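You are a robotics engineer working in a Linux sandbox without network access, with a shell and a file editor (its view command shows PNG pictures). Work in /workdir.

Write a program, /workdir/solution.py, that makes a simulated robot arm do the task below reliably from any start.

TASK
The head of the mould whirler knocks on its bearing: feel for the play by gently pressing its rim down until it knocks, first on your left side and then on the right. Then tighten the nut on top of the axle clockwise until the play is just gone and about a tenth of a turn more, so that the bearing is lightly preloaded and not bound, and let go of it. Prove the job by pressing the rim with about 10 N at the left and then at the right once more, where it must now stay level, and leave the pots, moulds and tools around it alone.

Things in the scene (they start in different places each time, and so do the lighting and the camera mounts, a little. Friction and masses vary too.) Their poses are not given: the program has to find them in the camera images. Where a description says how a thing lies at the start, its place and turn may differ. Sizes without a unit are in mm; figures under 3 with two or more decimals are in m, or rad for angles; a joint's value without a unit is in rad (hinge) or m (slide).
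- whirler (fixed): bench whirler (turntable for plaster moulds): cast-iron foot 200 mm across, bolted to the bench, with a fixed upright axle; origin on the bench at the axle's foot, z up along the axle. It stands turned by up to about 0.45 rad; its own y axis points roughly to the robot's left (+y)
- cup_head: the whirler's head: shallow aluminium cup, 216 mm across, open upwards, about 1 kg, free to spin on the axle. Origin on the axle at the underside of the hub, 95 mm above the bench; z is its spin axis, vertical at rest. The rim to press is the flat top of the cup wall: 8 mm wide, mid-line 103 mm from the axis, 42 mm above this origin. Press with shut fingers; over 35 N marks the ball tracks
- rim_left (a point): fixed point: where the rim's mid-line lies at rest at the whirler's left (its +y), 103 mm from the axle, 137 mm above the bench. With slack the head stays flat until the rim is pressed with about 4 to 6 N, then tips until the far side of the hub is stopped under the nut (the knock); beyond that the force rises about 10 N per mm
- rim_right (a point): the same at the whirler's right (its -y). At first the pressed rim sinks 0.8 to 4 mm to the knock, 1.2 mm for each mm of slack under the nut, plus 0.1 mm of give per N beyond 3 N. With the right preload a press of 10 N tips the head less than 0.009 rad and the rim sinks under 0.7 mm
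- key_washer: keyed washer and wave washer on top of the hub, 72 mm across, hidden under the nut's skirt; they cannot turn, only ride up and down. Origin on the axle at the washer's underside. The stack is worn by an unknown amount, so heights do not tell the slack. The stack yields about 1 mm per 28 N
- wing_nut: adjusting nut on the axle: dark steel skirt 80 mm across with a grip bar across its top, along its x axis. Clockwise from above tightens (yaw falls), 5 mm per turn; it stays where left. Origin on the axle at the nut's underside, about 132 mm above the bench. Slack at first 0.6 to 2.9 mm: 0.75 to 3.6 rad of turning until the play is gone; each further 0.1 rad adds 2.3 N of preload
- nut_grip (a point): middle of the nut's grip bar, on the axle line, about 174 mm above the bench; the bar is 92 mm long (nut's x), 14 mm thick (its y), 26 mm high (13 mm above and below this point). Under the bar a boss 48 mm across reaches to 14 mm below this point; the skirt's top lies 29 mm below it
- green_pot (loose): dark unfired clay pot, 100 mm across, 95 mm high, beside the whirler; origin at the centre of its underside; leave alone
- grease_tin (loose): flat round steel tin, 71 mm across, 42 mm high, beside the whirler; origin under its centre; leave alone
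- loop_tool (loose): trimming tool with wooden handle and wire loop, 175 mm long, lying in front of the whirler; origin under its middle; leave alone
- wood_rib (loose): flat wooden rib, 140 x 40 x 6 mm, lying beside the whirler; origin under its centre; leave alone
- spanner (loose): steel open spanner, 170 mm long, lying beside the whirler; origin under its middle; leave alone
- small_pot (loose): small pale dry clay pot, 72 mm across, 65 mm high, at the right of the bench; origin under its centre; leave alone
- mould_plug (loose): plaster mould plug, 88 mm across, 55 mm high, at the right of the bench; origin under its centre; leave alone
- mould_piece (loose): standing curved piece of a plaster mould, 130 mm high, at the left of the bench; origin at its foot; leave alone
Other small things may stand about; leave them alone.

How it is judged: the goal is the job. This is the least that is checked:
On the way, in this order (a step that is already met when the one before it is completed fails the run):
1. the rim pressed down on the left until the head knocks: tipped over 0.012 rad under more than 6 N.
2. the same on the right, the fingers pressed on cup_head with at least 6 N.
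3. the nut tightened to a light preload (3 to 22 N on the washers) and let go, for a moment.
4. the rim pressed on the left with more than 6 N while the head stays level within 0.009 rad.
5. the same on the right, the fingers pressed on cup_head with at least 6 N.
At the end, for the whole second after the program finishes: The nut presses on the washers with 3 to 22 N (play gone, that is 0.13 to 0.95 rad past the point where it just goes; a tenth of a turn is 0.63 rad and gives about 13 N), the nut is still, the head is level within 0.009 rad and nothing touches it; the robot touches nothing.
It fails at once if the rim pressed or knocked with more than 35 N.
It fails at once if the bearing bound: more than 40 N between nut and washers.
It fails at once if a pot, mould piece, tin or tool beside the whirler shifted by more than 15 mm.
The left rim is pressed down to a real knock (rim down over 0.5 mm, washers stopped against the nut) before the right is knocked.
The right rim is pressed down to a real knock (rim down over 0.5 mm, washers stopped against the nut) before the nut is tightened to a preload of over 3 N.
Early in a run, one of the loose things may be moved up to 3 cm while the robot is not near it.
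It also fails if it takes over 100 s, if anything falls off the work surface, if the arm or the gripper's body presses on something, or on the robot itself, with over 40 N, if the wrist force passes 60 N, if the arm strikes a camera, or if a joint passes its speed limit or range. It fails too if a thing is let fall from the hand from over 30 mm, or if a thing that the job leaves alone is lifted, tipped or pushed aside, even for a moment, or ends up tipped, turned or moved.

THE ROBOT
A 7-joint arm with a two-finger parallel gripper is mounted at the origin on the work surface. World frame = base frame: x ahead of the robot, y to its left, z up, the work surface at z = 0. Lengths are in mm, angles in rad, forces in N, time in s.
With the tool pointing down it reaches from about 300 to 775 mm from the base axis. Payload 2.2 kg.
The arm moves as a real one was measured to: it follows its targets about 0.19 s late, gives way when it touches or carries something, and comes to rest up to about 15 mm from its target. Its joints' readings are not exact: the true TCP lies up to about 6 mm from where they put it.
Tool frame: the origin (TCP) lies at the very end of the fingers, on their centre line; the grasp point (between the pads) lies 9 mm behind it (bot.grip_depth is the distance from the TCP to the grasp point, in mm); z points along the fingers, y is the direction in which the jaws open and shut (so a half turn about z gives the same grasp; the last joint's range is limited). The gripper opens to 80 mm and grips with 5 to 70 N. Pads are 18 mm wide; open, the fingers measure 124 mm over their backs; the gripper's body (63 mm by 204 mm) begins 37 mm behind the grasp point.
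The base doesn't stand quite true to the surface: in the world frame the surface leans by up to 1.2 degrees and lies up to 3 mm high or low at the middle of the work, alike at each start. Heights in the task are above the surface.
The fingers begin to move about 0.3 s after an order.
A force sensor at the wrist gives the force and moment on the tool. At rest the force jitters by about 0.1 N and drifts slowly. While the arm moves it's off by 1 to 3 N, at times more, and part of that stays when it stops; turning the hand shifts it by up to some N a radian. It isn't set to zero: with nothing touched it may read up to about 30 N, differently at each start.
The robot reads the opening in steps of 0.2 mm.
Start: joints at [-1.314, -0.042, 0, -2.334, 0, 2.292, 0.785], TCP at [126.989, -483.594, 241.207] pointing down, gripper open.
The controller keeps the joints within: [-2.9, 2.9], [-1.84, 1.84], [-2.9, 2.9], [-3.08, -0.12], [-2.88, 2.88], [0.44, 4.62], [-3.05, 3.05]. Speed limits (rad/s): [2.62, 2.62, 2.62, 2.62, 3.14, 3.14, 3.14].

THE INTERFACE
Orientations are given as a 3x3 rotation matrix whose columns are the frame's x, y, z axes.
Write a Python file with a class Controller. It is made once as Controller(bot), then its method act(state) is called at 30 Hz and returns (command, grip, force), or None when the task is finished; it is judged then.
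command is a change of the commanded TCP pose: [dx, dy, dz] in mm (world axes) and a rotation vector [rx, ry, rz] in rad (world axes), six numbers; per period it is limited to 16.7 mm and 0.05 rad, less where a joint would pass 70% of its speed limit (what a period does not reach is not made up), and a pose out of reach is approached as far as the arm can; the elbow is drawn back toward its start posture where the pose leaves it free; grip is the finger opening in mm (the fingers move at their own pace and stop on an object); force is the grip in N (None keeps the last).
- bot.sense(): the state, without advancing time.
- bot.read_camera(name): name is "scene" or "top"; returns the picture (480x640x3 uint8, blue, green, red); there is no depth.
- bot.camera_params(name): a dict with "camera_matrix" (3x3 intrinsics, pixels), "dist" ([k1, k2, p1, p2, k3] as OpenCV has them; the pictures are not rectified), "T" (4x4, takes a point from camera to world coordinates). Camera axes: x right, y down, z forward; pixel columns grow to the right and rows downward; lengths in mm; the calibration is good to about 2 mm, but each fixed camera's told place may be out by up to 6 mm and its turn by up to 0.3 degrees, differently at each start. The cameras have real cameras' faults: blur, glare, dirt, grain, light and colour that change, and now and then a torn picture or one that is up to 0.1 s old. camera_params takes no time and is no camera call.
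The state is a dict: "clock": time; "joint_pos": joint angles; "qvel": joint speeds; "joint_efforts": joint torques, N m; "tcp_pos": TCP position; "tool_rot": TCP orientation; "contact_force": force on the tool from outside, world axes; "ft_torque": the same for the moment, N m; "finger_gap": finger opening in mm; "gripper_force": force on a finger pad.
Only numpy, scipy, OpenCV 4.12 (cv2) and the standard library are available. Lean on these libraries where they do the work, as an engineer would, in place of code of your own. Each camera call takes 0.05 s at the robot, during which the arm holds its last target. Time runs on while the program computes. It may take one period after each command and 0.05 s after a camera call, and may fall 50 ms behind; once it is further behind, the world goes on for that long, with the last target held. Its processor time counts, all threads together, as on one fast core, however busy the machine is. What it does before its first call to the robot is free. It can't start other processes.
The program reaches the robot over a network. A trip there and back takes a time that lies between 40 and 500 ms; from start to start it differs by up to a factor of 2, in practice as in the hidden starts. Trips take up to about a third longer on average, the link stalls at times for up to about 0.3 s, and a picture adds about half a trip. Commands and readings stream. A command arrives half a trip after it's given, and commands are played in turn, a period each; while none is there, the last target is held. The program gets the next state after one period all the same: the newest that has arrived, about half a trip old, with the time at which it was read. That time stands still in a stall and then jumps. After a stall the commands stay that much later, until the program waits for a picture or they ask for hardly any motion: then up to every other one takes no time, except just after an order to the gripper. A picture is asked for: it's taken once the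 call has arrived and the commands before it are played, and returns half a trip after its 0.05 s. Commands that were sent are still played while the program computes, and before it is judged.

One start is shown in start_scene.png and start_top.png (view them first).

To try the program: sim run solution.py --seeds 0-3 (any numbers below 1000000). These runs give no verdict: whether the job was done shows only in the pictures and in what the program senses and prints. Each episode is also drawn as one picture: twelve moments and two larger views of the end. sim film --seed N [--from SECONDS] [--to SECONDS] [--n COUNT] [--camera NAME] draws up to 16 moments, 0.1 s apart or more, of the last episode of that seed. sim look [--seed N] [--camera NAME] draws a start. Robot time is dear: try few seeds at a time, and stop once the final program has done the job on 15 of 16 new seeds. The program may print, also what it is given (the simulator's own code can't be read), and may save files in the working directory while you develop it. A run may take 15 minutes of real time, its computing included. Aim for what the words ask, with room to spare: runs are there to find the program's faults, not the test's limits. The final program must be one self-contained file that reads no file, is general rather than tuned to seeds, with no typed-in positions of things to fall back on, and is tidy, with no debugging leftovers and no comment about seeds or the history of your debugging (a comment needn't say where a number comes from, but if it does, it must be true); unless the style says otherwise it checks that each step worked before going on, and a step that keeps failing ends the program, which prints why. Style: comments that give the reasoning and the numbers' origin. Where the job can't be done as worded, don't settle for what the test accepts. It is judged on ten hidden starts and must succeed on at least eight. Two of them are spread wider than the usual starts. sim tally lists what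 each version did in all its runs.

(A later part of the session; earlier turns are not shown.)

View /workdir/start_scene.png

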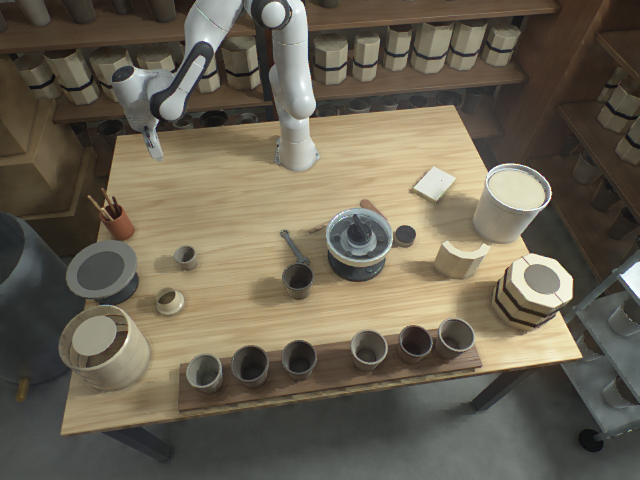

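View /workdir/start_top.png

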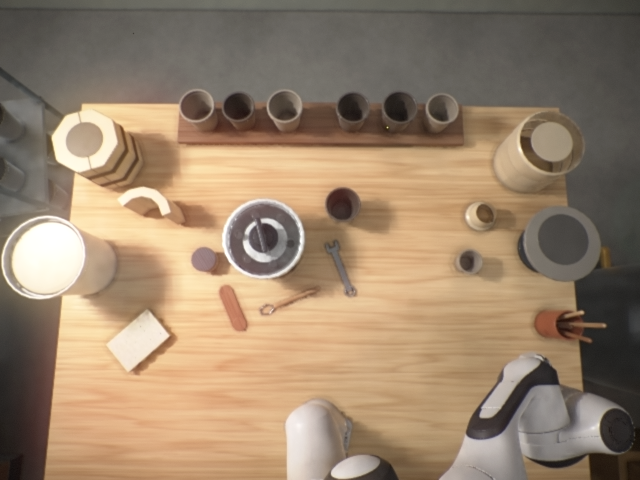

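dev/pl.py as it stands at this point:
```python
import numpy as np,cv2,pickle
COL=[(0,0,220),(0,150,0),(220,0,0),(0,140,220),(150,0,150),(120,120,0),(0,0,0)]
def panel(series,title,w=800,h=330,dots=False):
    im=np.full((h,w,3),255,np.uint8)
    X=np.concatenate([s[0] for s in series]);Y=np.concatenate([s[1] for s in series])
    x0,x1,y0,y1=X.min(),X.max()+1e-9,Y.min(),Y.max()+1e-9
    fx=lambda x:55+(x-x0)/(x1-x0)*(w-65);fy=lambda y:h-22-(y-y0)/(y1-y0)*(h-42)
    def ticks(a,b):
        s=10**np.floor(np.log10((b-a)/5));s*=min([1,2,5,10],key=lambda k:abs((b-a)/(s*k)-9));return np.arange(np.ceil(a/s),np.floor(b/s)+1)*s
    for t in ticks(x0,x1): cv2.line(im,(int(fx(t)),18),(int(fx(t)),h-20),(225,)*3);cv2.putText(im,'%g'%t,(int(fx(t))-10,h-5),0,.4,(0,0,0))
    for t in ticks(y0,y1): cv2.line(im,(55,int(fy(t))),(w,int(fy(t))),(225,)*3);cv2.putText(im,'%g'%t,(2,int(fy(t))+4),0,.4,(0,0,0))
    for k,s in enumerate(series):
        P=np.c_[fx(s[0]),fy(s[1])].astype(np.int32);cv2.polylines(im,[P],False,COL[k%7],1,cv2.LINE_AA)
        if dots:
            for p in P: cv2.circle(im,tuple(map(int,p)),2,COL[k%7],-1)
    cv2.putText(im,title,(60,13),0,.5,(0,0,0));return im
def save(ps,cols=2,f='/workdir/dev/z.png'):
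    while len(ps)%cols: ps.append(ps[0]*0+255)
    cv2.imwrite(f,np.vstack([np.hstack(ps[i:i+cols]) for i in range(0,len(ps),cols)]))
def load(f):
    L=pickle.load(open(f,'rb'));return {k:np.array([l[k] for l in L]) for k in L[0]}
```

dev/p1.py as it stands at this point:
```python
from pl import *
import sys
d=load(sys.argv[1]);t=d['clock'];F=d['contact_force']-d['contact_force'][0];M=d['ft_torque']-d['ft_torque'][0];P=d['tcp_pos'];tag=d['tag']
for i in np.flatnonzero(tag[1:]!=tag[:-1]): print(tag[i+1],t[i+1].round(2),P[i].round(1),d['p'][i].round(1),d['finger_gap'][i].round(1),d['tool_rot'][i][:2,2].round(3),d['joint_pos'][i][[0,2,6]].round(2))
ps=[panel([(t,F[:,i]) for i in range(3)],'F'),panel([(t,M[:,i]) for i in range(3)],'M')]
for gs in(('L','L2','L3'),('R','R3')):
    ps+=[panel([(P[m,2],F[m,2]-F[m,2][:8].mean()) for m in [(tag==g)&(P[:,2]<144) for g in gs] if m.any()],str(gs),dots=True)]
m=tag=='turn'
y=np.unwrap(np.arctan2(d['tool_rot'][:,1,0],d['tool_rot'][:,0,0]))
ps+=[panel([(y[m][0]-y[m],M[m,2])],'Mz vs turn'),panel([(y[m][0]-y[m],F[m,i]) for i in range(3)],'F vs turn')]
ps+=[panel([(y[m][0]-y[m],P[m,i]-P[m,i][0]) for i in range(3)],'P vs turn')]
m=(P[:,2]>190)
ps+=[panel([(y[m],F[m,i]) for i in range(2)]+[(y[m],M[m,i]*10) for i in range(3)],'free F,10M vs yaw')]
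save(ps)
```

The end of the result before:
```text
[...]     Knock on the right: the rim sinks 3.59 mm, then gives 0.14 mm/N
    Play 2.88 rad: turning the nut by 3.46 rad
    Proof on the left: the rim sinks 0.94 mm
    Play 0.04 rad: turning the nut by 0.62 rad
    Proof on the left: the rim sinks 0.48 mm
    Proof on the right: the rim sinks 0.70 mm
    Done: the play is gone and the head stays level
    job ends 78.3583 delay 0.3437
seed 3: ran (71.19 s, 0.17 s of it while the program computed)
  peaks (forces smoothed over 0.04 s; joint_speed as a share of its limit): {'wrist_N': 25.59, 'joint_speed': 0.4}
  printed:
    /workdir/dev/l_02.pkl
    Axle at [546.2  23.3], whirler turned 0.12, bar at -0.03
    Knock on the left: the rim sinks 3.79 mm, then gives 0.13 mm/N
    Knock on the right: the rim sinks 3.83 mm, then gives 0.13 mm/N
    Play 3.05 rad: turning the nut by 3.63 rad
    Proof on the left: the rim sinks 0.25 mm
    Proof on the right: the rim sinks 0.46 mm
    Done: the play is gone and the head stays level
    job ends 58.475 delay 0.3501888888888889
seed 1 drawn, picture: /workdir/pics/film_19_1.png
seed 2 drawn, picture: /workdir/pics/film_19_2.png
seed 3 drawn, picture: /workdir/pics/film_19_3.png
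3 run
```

```bash
cd /workdir; cat > dev/p1.py <<'E'
from pl import *
import sys
d=load(sys.argv[1]);t=d['clock'];F=d['contact_force']-d['contact_force'][0];M=d['ft_torque']-d['ft_torque'][0];P=d['tcp_pos'];tag=d['tag']
cut=np.r_[0,np.flatnonzero(tag[1:]!=tag[:-1])+1,len(tag)];seg=[(tag[a],np.arange(a,b)) for a,b in zip(cut,cut[1:])]
for g,m in seg:
    i=m[-1]
    if len(sys.argv)>2 or g.endswith('press'): print(g[-32:],t[i].round(2),P[i].round(1),d['p'][i].round(1),d['finger_gap'][i].round(1),d['tool_rot'][i][:2,2].round(3),d['joint_pos'][i][[0,2,6]].round(2),(F[i]-F[m[:5]].mean(0)).round(1),(M[i]-M[m[:5]].mean(0)).round(2))
ps=[panel([(t,F[:,i]) for i in range(3)],'F'),panel([(t,M[:,i]) for i in range(3)],'M')]
pr=[m for g,m in seg if g.endswith('press') and len(m)>10];cy=np.mean([P[m[0],1] for m in pr[:2]])
for s in(1,-1):
    ps+=[panel([(P[m,2].clip(0,142),F[m,2]-F[m,2][:8].mean()) for m in pr if s*(P[m[0],1]-cy)>0],str(s),dots=True)]
m=np.array(['turn_nut' in g for g in tag])
y=np.unwrap(np.arctan2(d['tool_rot'][:,1,0],d['tool_rot'][:,0,0]));th=np.cumsum(np.r_[0,-np.diff(y)]*m)[m]
Mz=-(M*d['tool_rot'][:,:,2]).sum(1)
ps+=[panel([(th,M[m,2]),(th,Mz[m])],'Mz vs turn'),panel([(th,F[m,i]) for i in range(3)],'F vs turn')]
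ps+=[panel([(th,P[m,i]-P[m,i][0]) for i in range(3)],'P vs turn')]
save(ps)
E
python3 dev/p1.py dev/l_02.pkl 1; sed -i "s|s._name=.*|s._name='/workdir/dev/l_%d.pkl'%abs(bot.camera_params('top')['T'][0,3]*100)|" dev/hook.py
```

View /workdir/dev/z.png

View /workdir/pics/film_19_1.png

```text
_job/job/attempt/look 0.0 [ 126.7 -482.4  240. ] [ 126.7 -482.4  240. ] 80.6 [-0.001  0.003] [-1.31  0.    0.79] [0. 0. 0.] [0. 0. 0.]
_job/job/swing_over/glide 4.53 [ 390.  -266.9  281.1] [ 405.  -257.6  285. ] 0.4 [ 0.007 -0.019] [-0.75  0.15 -0.92] [-0.1  6.3  0.3] [-0.01  0.09  0.  ]
attempt/knock/press/travel/glide 6.49 [506.3  99.2 222.5] [527.8 132.9 215. ] 0.4 [-0.013  0.008] [-0.19  0.38 -0.95] [-2.6 -0.9 -1.2] [-0.04 -0.07  0.02]
/attempt/knock/press/travel/wait 6.86 [519.  132.3 214.1] [527.8 132.9 215. ] 0.4 [-0.017  0.013] [-0.12  0.37 -0.94] [ 0.1  0.5 -0. ] [-0.02  0.   -0.  ]
ob/job/attempt/knock/press/lower 8.93 [531.  133.3 149.9] [529.7 134.2 151. ] 0.4 [ 0.    -0.006] [ 0.08  0.17 -0.92] [-0.3 -0.1 -0.1] [0.02 0.03 0.01]
_job/job/attempt/knock/press 13.72 [525.4 134.9 130.2] [522.8 135.1 112.9] 0.4 [0.01  0.004] [ 0.2   0.05 -0.94] [-4.1 -0.3 13.6] [-0.19  0.92 -0.02]
b/attempt/knock/press/rise/glide 14.82 [526.4 133.4 181.2] [522.7 135.1 215. ] 0.4 [0.024 0.004] [ 0.21  0.04 -0.94] [  4.5  -0.1 -13.1] [ 0.18 -0.89  0.02]
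b/attempt/knock/press/rise/until 14.92 [526.  133.4 193.7] [522.7 135.1 215. ] 0.4 [0.026 0.004] [ 0.21  0.04 -0.94] [-0.2  0.3 -0.5] [0. 0. 0.]
attempt/knock/press/travel/glide 16.1 [579.1  -8.7 215.5] [607.6 -52.6 215. ] 0.4 [ 0.031 -0.001] [ 0.06 -0.08 -1.23] [-1.  -0.8 -1.3] [-0.04 -0.   -0.  ]
/attempt/knock/press/travel/wait 16.46 [601.6 -55.3 212.8] [607.6 -52.6 215. ] 0.4 [ 0.026 -0.002] [-0.01 -0.09 -1.31] [ 0.4 -0.3 -0.2] [-0.01 -0.02 -0.  ]
attempt/knock/press/travel/until 16.56 [603.3 -55.9 212.3] [607.6 -52.6 215. ] 0.4 [ 0.025 -0.002] [-0.01 -0.09 -1.31] [ 0.1  0.1 -0.3] [0.03 0.   0.  ]
ob/job/attempt/knock/press/lower 18.62 [615.9 -54.7 151.3] [621.1 -55.  151. ] 0.4 [-0.003  0.005] [-0.05 -0.05 -1.31] [ 0.5  0.1 -0. ] [-0.01 -0.04 -0.01]
_job/job/attempt/knock/press 23.99 [613.6 -56.9 129.4] [610.7 -55.9 108.3] 0.4 [ 0.016 -0.003] [-0.07 -0.03 -1.31] [-2.8  0.3 12.6] [-0.07  0.58 -0.02]
b/attempt/knock/press/rise/glide 25.12 [614.4 -55.4 176.9] [610.6 -55.9 215. ] 0.4 [ 0.026 -0.001] [-0.07 -0.02 -1.31] [  3.4  -0.2 -12.5] [ 0.08 -0.54  0.03]
b/attempt/knock/press/rise/until 25.23 [613.9 -55.3 192.4] [610.6 -55.9 215. ] 0.4 [ 0.028 -0.   ] [-0.07 -0.02 -1.31] [-0.4 -0.4  0.4] [0. 0. 0.]
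en/attempt/grip_bar/travel/glide 26.8 [580.3  23.3 209.2] [568.2  37.9 215. ] 50.0 [-0.003  0.   ] [-0.09  0.13 -2.34] [-1.4 -3.9 -0.2] [ 0.04 -0.11  0.04]
ten/attempt/grip_bar/travel/wait 27.27 [570.6  36.2 209.8] [568.2  37.9 215. ] 50.0 [-0.009 -0.001] [-0.09  0.15 -2.58] [ 0.1 -0.8 -0.5] [-0.02 -0.02 -0.01]
b/tighten/attempt/grip_bar/lower 29.53 [568.   37.9 168.1] [579.1  39.9 168.3] 50.0 [ 0.007 -0.007] [-0.01  0.08 -2.61] [ 0.5 -0.  -0. ] [ 0.01  0.02 -0.  ]
b/tighten/attempt/grip_bar/until 30.46 [573.5  31.5 167.7] [579.1  39.9 168.3] 19.4 [ 0.011 -0.013] [ 0.    0.06 -2.62] [ 2.3 -5.6 -0.8] [-1.17 -0.48  0.04]
job/job/tighten/attempt/grip_bar 31.3 [574.5  29.  167.7] [578.8  37.  168.9] 13.9 [ 0.012 -0.015] [ 0.01  0.05 -2.63] [-1.5 -1.3  2. ] [-0.32  0.28 -0.11]
_job/job/tighten/turn_nut 44.09 [574.5  28.6 163.6] [583.4  32.  165.4] 13.9 [ 0.006 -0.012] [ 0.18 -0.13  2.63] [ 3.9  1.7 -2.1] [0.46 0.1  0.19]
_job/job/tighten/turn_nut/wait 44.46 [574.4  28.7 163.6] [583.4  32.  165.4] 13.9 [ 0.006 -0.012] [ 0.18 -0.13  2.66] [-0.1 -0.5 -0.3] [-0.13 -0.01  0.  ]
_job/job/tighten/until 45.33 [575.5  31.1 164.3] [583.4  32.  165.4] 38.6 [ 0.007 -0.003] [ 0.16 -0.1   2.67] [ 0.4  1.  -1. ] [ 0.17 -0.54 -0.2 ]
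_job/job/tighten/rise/glide 46.09 [581.7  32.  171.5] [583.4  32.  215. ] 50.0 [0.02  0.003] [ 0.14 -0.08  2.68] [-0.5  0.8 -0.5] [-0.01  0.   -0.01]
_job/job/tighten/rise/until 46.32 [584.7  32.4 192.7] [583.4  32.  215. ] 50.0 [0.024 0.004] [ 0.13 -0.08  2.68] [-0.8  0.1  0.5] [-0. -0.  0.]
b/job/attempt/press/travel/glide 50.63 [545.6 122.5 210. ] [540.9 125.9 215. ] 0.4 [0.006 0.011] [ 0.03  0.19 -0.83] [-1.5  5.1  0. ] [-0.07  0.07  0.01]
ob/job/attempt/press/travel/wait 50.98 [543.9 126.9 210. ] [540.9 125.9 215. ] 0.4 [0.006 0.01 ] [ 0.04  0.19 -0.93] [-0.4  0.3  0.4] [ 0.01 -0.    0.01]
_job/job/attempt/press/lower 53.17 [524.7 132.9 143.6] [531.9 134.5 143. ] 0.4 [-0.  0.] [ 0.16  0.09 -0.94] [ 0.1 -0.4  0.2] [ 0.01 -0.01 -0.  ]
_job/job/attempt/press 56.69 [527.4 132.2 135.3] [527.8 134.5 118.4] 0.4 [ 0.005 -0.011] [ 0.21  0.03 -0.94] [-5.7 -1.2 12.5] [-0.36  1.26 -0.05]
job/job/attempt/press/rise/glide 57.76 [531.1 132.3 164.2] [527.6 134.4 215. ] 0.4 [ 0.024 -0.011] [ 0.22  0.03 -0.94] [  6.2   1.4 -13.4] [ 0.39 -1.26  0.05]
job/job/attempt/press/rise/until 57.95 [531.2 132.3 192.3] [527.6 134.4 215. ] 0.4 [ 0.029 -0.011] [ 0.22  0.03 -0.94] [-1.1 -0.1 -0.2] [-0.    0.01 -0.  ]
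b/job/attempt/press/travel/glide 59.12 [585.6 -14.4 215.6] [612.6 -53.2 215. ] 0.4 [ 0.035 -0.018] [ 0.07 -0.09 -1.22] [ 0.2 -0.8  0.1] [-0.06 -0.   -0.01]
ob/job/attempt/press/travel/wait 59.56 [608.2 -56.  212.3] [612.6 -53.2 215. ] 0.4 [ 0.029 -0.019] [ 0.  -0.1 -1.3] [-0.4  0.3 -0. ] [0.08 0.   0.  ]
_job/job/attempt/press/lower 61.77 [616.3 -54.8 142.9] [621.1 -54.  142.3] 0.4 [-0.002  0.005] [-0.05 -0.04 -1.31] [ 0.3 -0.5  0.1] [-0.03 -0.04  0.  ]
_job/job/attempt/press 64.82 [610.9 -52.9 119.2] [615.9 -56.6 111.6] 0.4 [-0.002  0.006] [-0.06 -0.02 -1.31] [-0.8  1.4  1.4] [ 0.22  0.16 -0.01]
_job/job/attempt/withdraw/glide 65.92 [619.2 -55.  170.7] [615.9 -56.6 215. ] 0.4 [0.026 0.002] [-0.07 -0.02 -1.31] [ 1.1 -2.1 -1.9] [-0.26 -0.16 -0.01]
b/job/attempt/press/travel/glide 66.29 [617.7 -55.4 209.2] [615.9 -56.6 215. ] 0.4 [0.03  0.003] [-0.07 -0.02 -1.31] [-0.1  1.2 -0.3] [0.01 0.01 0.  ]
ob/job/attempt/press/travel/wait 66.64 [617.1 -55.4 210.1] [615.9 -56.6 215. ] 0.4 [0.028 0.002] [-0.07 -0.02 -1.31] [ 0.2  0.3 -0.4] [-0.   -0.    0.01]
_job/job/attempt/press/lower 68.86 [614.  -55.1 142.7] [615.4 -54.8 142.3] 0.4 [-0.001 -0.002] [-0.07 -0.02 -1.31] [-0.1 -0.4  0.3] [ 0.01 -0.05 -0.  ]
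_job/job/attempt/press 71.89 [610.7 -53.1 119.1] [616.2 -56.4 112.1] 0.4 [-0.001 -0.001] [-0.07 -0.02 -1.31] [-0.3  1.6  1.3] [ 0.25  0.14 -0.03]
_job/job/attempt/withdraw/glide 72.99 [619.7 -55.8 177.9] [616.2 -56.4 215. ] 0.4 [ 0.028 -0.001] [-0.08 -0.01 -1.31] [ 0.6 -2.  -1.3] [-0.29 -0.13  0.02]
b/job/attempt/press/travel/glide 73.36 [617.8 -55.9 210. ] [616.2 -56.4 215. ] 0.4 [ 0.03 -0.  ] [-0.08 -0.01 -1.31] [ 0.  -0.3 -0.4] [-0.    0.01  0.  ]
ob/job/attempt/press/travel/wait 73.69 [617.4 -55.9 210.1] [616.2 -56.4 215. ] 0.4 [0.029 0.   ] [-0.08 -0.01 -1.31] [-0.  0. -0.] [ 0.   -0.01 -0.  ]
_job/job/attempt/press/lower 75.92 [614.  -55.2 142.8] [615.4 -54.2 142.3] 0.4 [-0.001  0.001] [-0.08 -0.01 -1.31] [ 0.  -0.1  0.4] [ 0.01 -0.04 -0.  ]
_job/job/attempt/press 79.4 [612.2 -55.  133.7] [609.9 -53.5 117.4] 0.4 [ 0.009 -0.001] [-0.08 -0.01 -1.31] [-3.7  0.6 11.5] [ 0.04  0.8  -0.03]
job/job/attempt/press/rise/glide 80.46 [613.1 -53.2 182.6] [609.8 -53.4 215. ] 0.4 [ 0.028 -0.001] [-0.08 -0.01 -1.31] [ 0.3 -1.9 -2.6] [-0.3  -0.06  0.01]
job/job/attempt/press/rise/until 80.55 [612.7 -53.1 194.4] [609.8 -53.4 215. ] 0.4 [ 0.029 -0.   ] [-0.08 -0.01 -1.31] [ 0.1 -0.2  0.2] [0.   0.01 0.  ]
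en/attempt/grip_bar/travel/glide 81.36 [5.941e+02 1.000e-01 2.070e+02] [567.4  40.4 215. ] 28.7 [0.007 0.003] [ 0.01 -0.01 -0.83] [ 0.4  1.  -1.1] [ 0.02 -0.03 -0.03]
ten/attempt/grip_bar/travel/wait 81.72 [570.7  44.1 211.3] [567.4  40.4 215. ] 50.0 [-0.003 -0.001] [ 0.09 -0.01 -0.47] [ 0.3 -0.   1.9] [ 0.02  0.02 -0.  ]
en/attempt/grip_bar/travel/until 81.78 [569.8  43.9 211.6] [567.4  40.4 215. ] 50.0 [-0.003 -0.001] [ 0.09 -0.01 -0.46] [ 0.5  0.2 -0.1] [ 0. -0.  0.]
b/tighten/attempt/grip_bar/lower 84.08 [567.4  38.1 167.9] [577.7  37.2 166.7] 50.0 [ 0.002 -0.002] [ 0.08 -0.01 -0.44] [ 0.1 -0.1  0.1] [ 0.01 -0.    0.  ]
b/tighten/attempt/grip_bar/until 84.98 [572.6  37.6 167.4] [577.7  37.2 166.7] 21.9 [ 0.01  -0.002] [ 0.08 -0.01 -0.44] [ 6.9 -1.1 -2.3] [-0.1  -1.29  0.03]
job/job/tighten/attempt/grip_bar 85.82 [576.7  36.5 167.3] [578.2  37.  168. ] 13.7 [ 0.017 -0.002] [ 0.08 -0.01 -0.44] [-3.   0.9  1.6] [0.22 0.71 0.01]
_job/job/tighten/turn_nut 88.92 [582.1  31.  166.6] [586.4  36.  166.4] 13.9 [ 0.021 -0.018] [ 0.13 -0.07  0.57] [ 4.  -2.6 -1.3] [-0.29 -0.29  0.22]
_job/job/tighten/turn_nut/wait 89.29 [582.2  30.8 166.6] [586.4  36.  166.4] 13.9 [ 0.021 -0.018] [ 0.13 -0.07  0.59] [-0.  -0.8  0.3] [-0.12  0.02  0.01]
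_job/job/tighten/until 90.05 [582.   32.8 166.1] [586.4  36.  166.4] 37.8 [ 0.021 -0.017] [ 0.13 -0.07  0.61] [-0.8  2.5 -0.5] [ 0.52  0.04 -0.32]
_job/job/tighten/rise/glide 90.76 [587.6  34.4 179.4] [586.4  36.  215. ] 50.0 [ 0.025 -0.014] [ 0.12 -0.06  0.62] [-0.   0.6  0.3] [-0.01  0.   -0.  ]
_job/job/tighten/rise/until 90.89 [588.9  34.7 193.4] [586.4  36.  215. ] 50.0 [ 0.026 -0.012] [ 0.12 -0.06  0.62] [-0.  -0.7 -0.5] [ 0. -0. -0.]
b/job/attempt/press/travel/glide 91.66 [586.8  47.2 210. ] [572.8  66.1 215. ] 25.1 [ 0.027 -0.003] [ 0.11 -0.03  0.48] [-0.5 -0.4 -1.1] [-0.03  0.01 -0.01]
```

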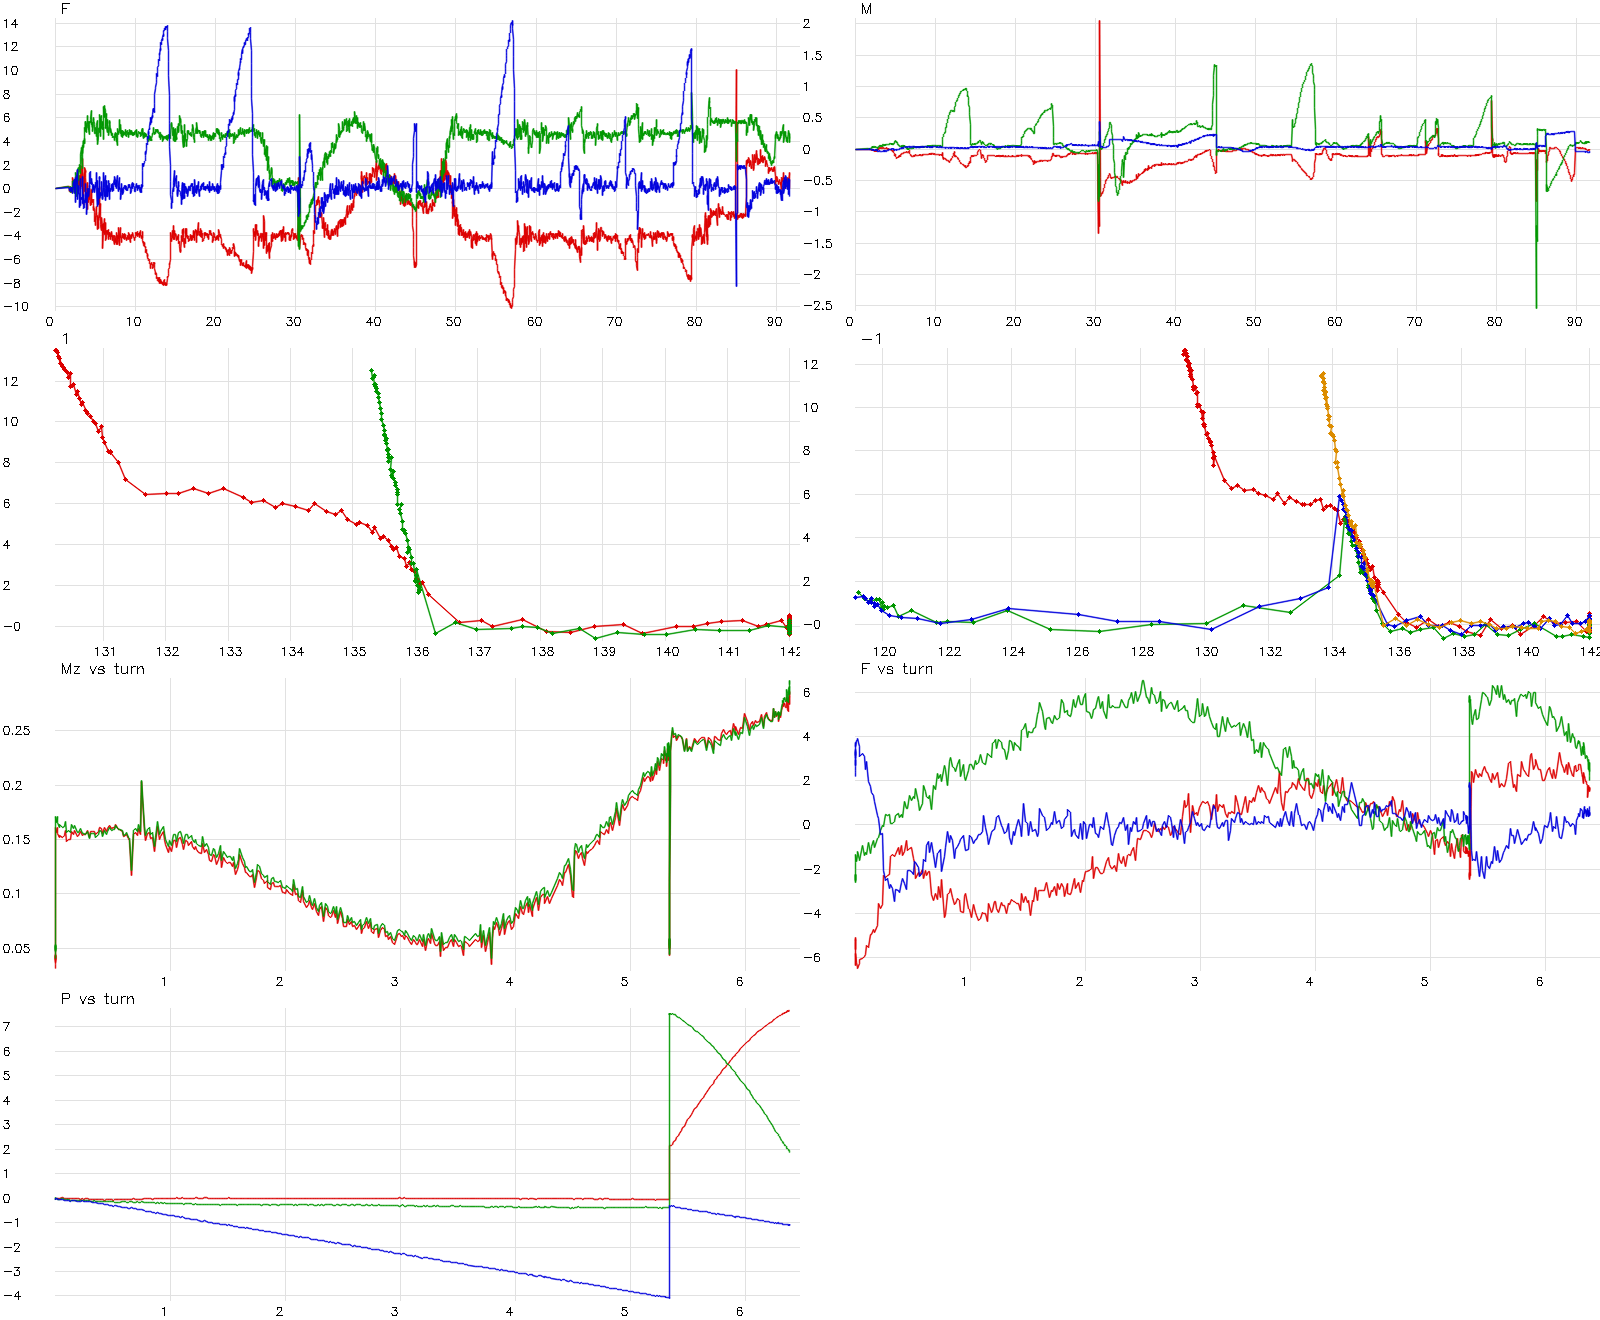

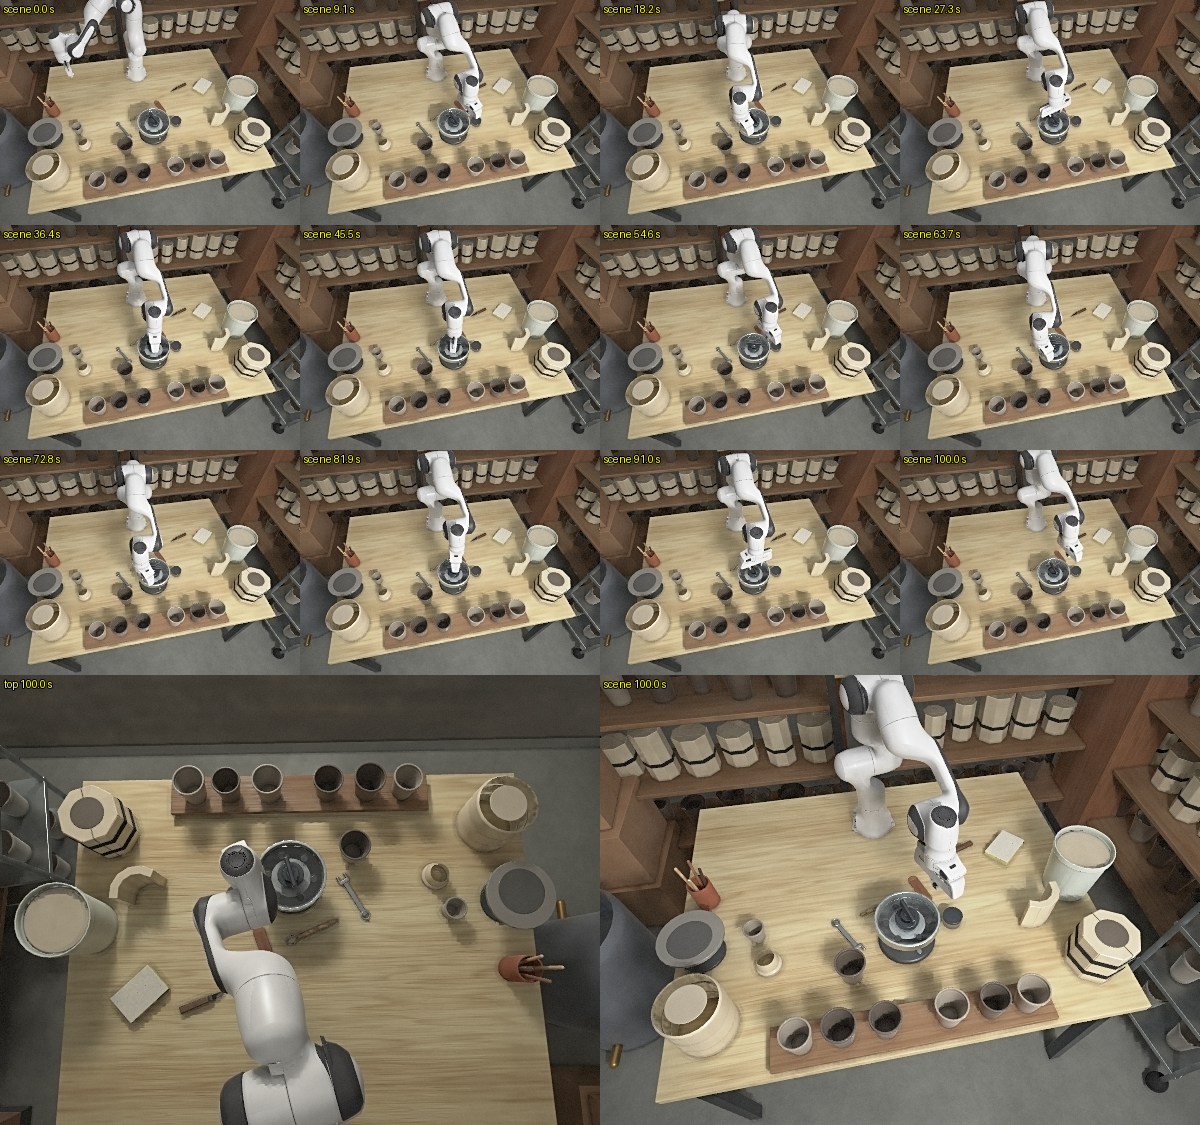

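```bash
cd /workdir; cat > dev/p3.py <<'E'
from pl import *
import sys
ps=[]
for f in sys.argv[1:]:
    d=load(f);M=d['ft_torque'];F=d['contact_force'];P=d['tcp_pos'];tag=d['tag'];R=d['tool_rot']
    y=np.unwrap(np.arctan2(R[:,1,0],R[:,0,0]));a=P[:,2]>200;m=np.array(['turn' in g for g in tag])
    Mt=-(M*R[:,:,2]).sum(1)
    ps+=[panel([(y[a],Mt[a]),(y[m],Mt[m])],'Mz vs yaw'),panel([(y[k],M[k,i]) for k in(a,m) for i in(0,1)],'Mx,My air; turn'),panel([(y[k],F[k,i]) for k in(a,m) for i in(0,1)],'Fx,Fy air; turn'),panel([(d['clock'],Mt.clip(-.3,.3))],'Mz t')]
save(ps)
E
python3 dev/p3.py dev/l_01.pkl dev/l_02.pkl
```

View /workdir/dev/z.png

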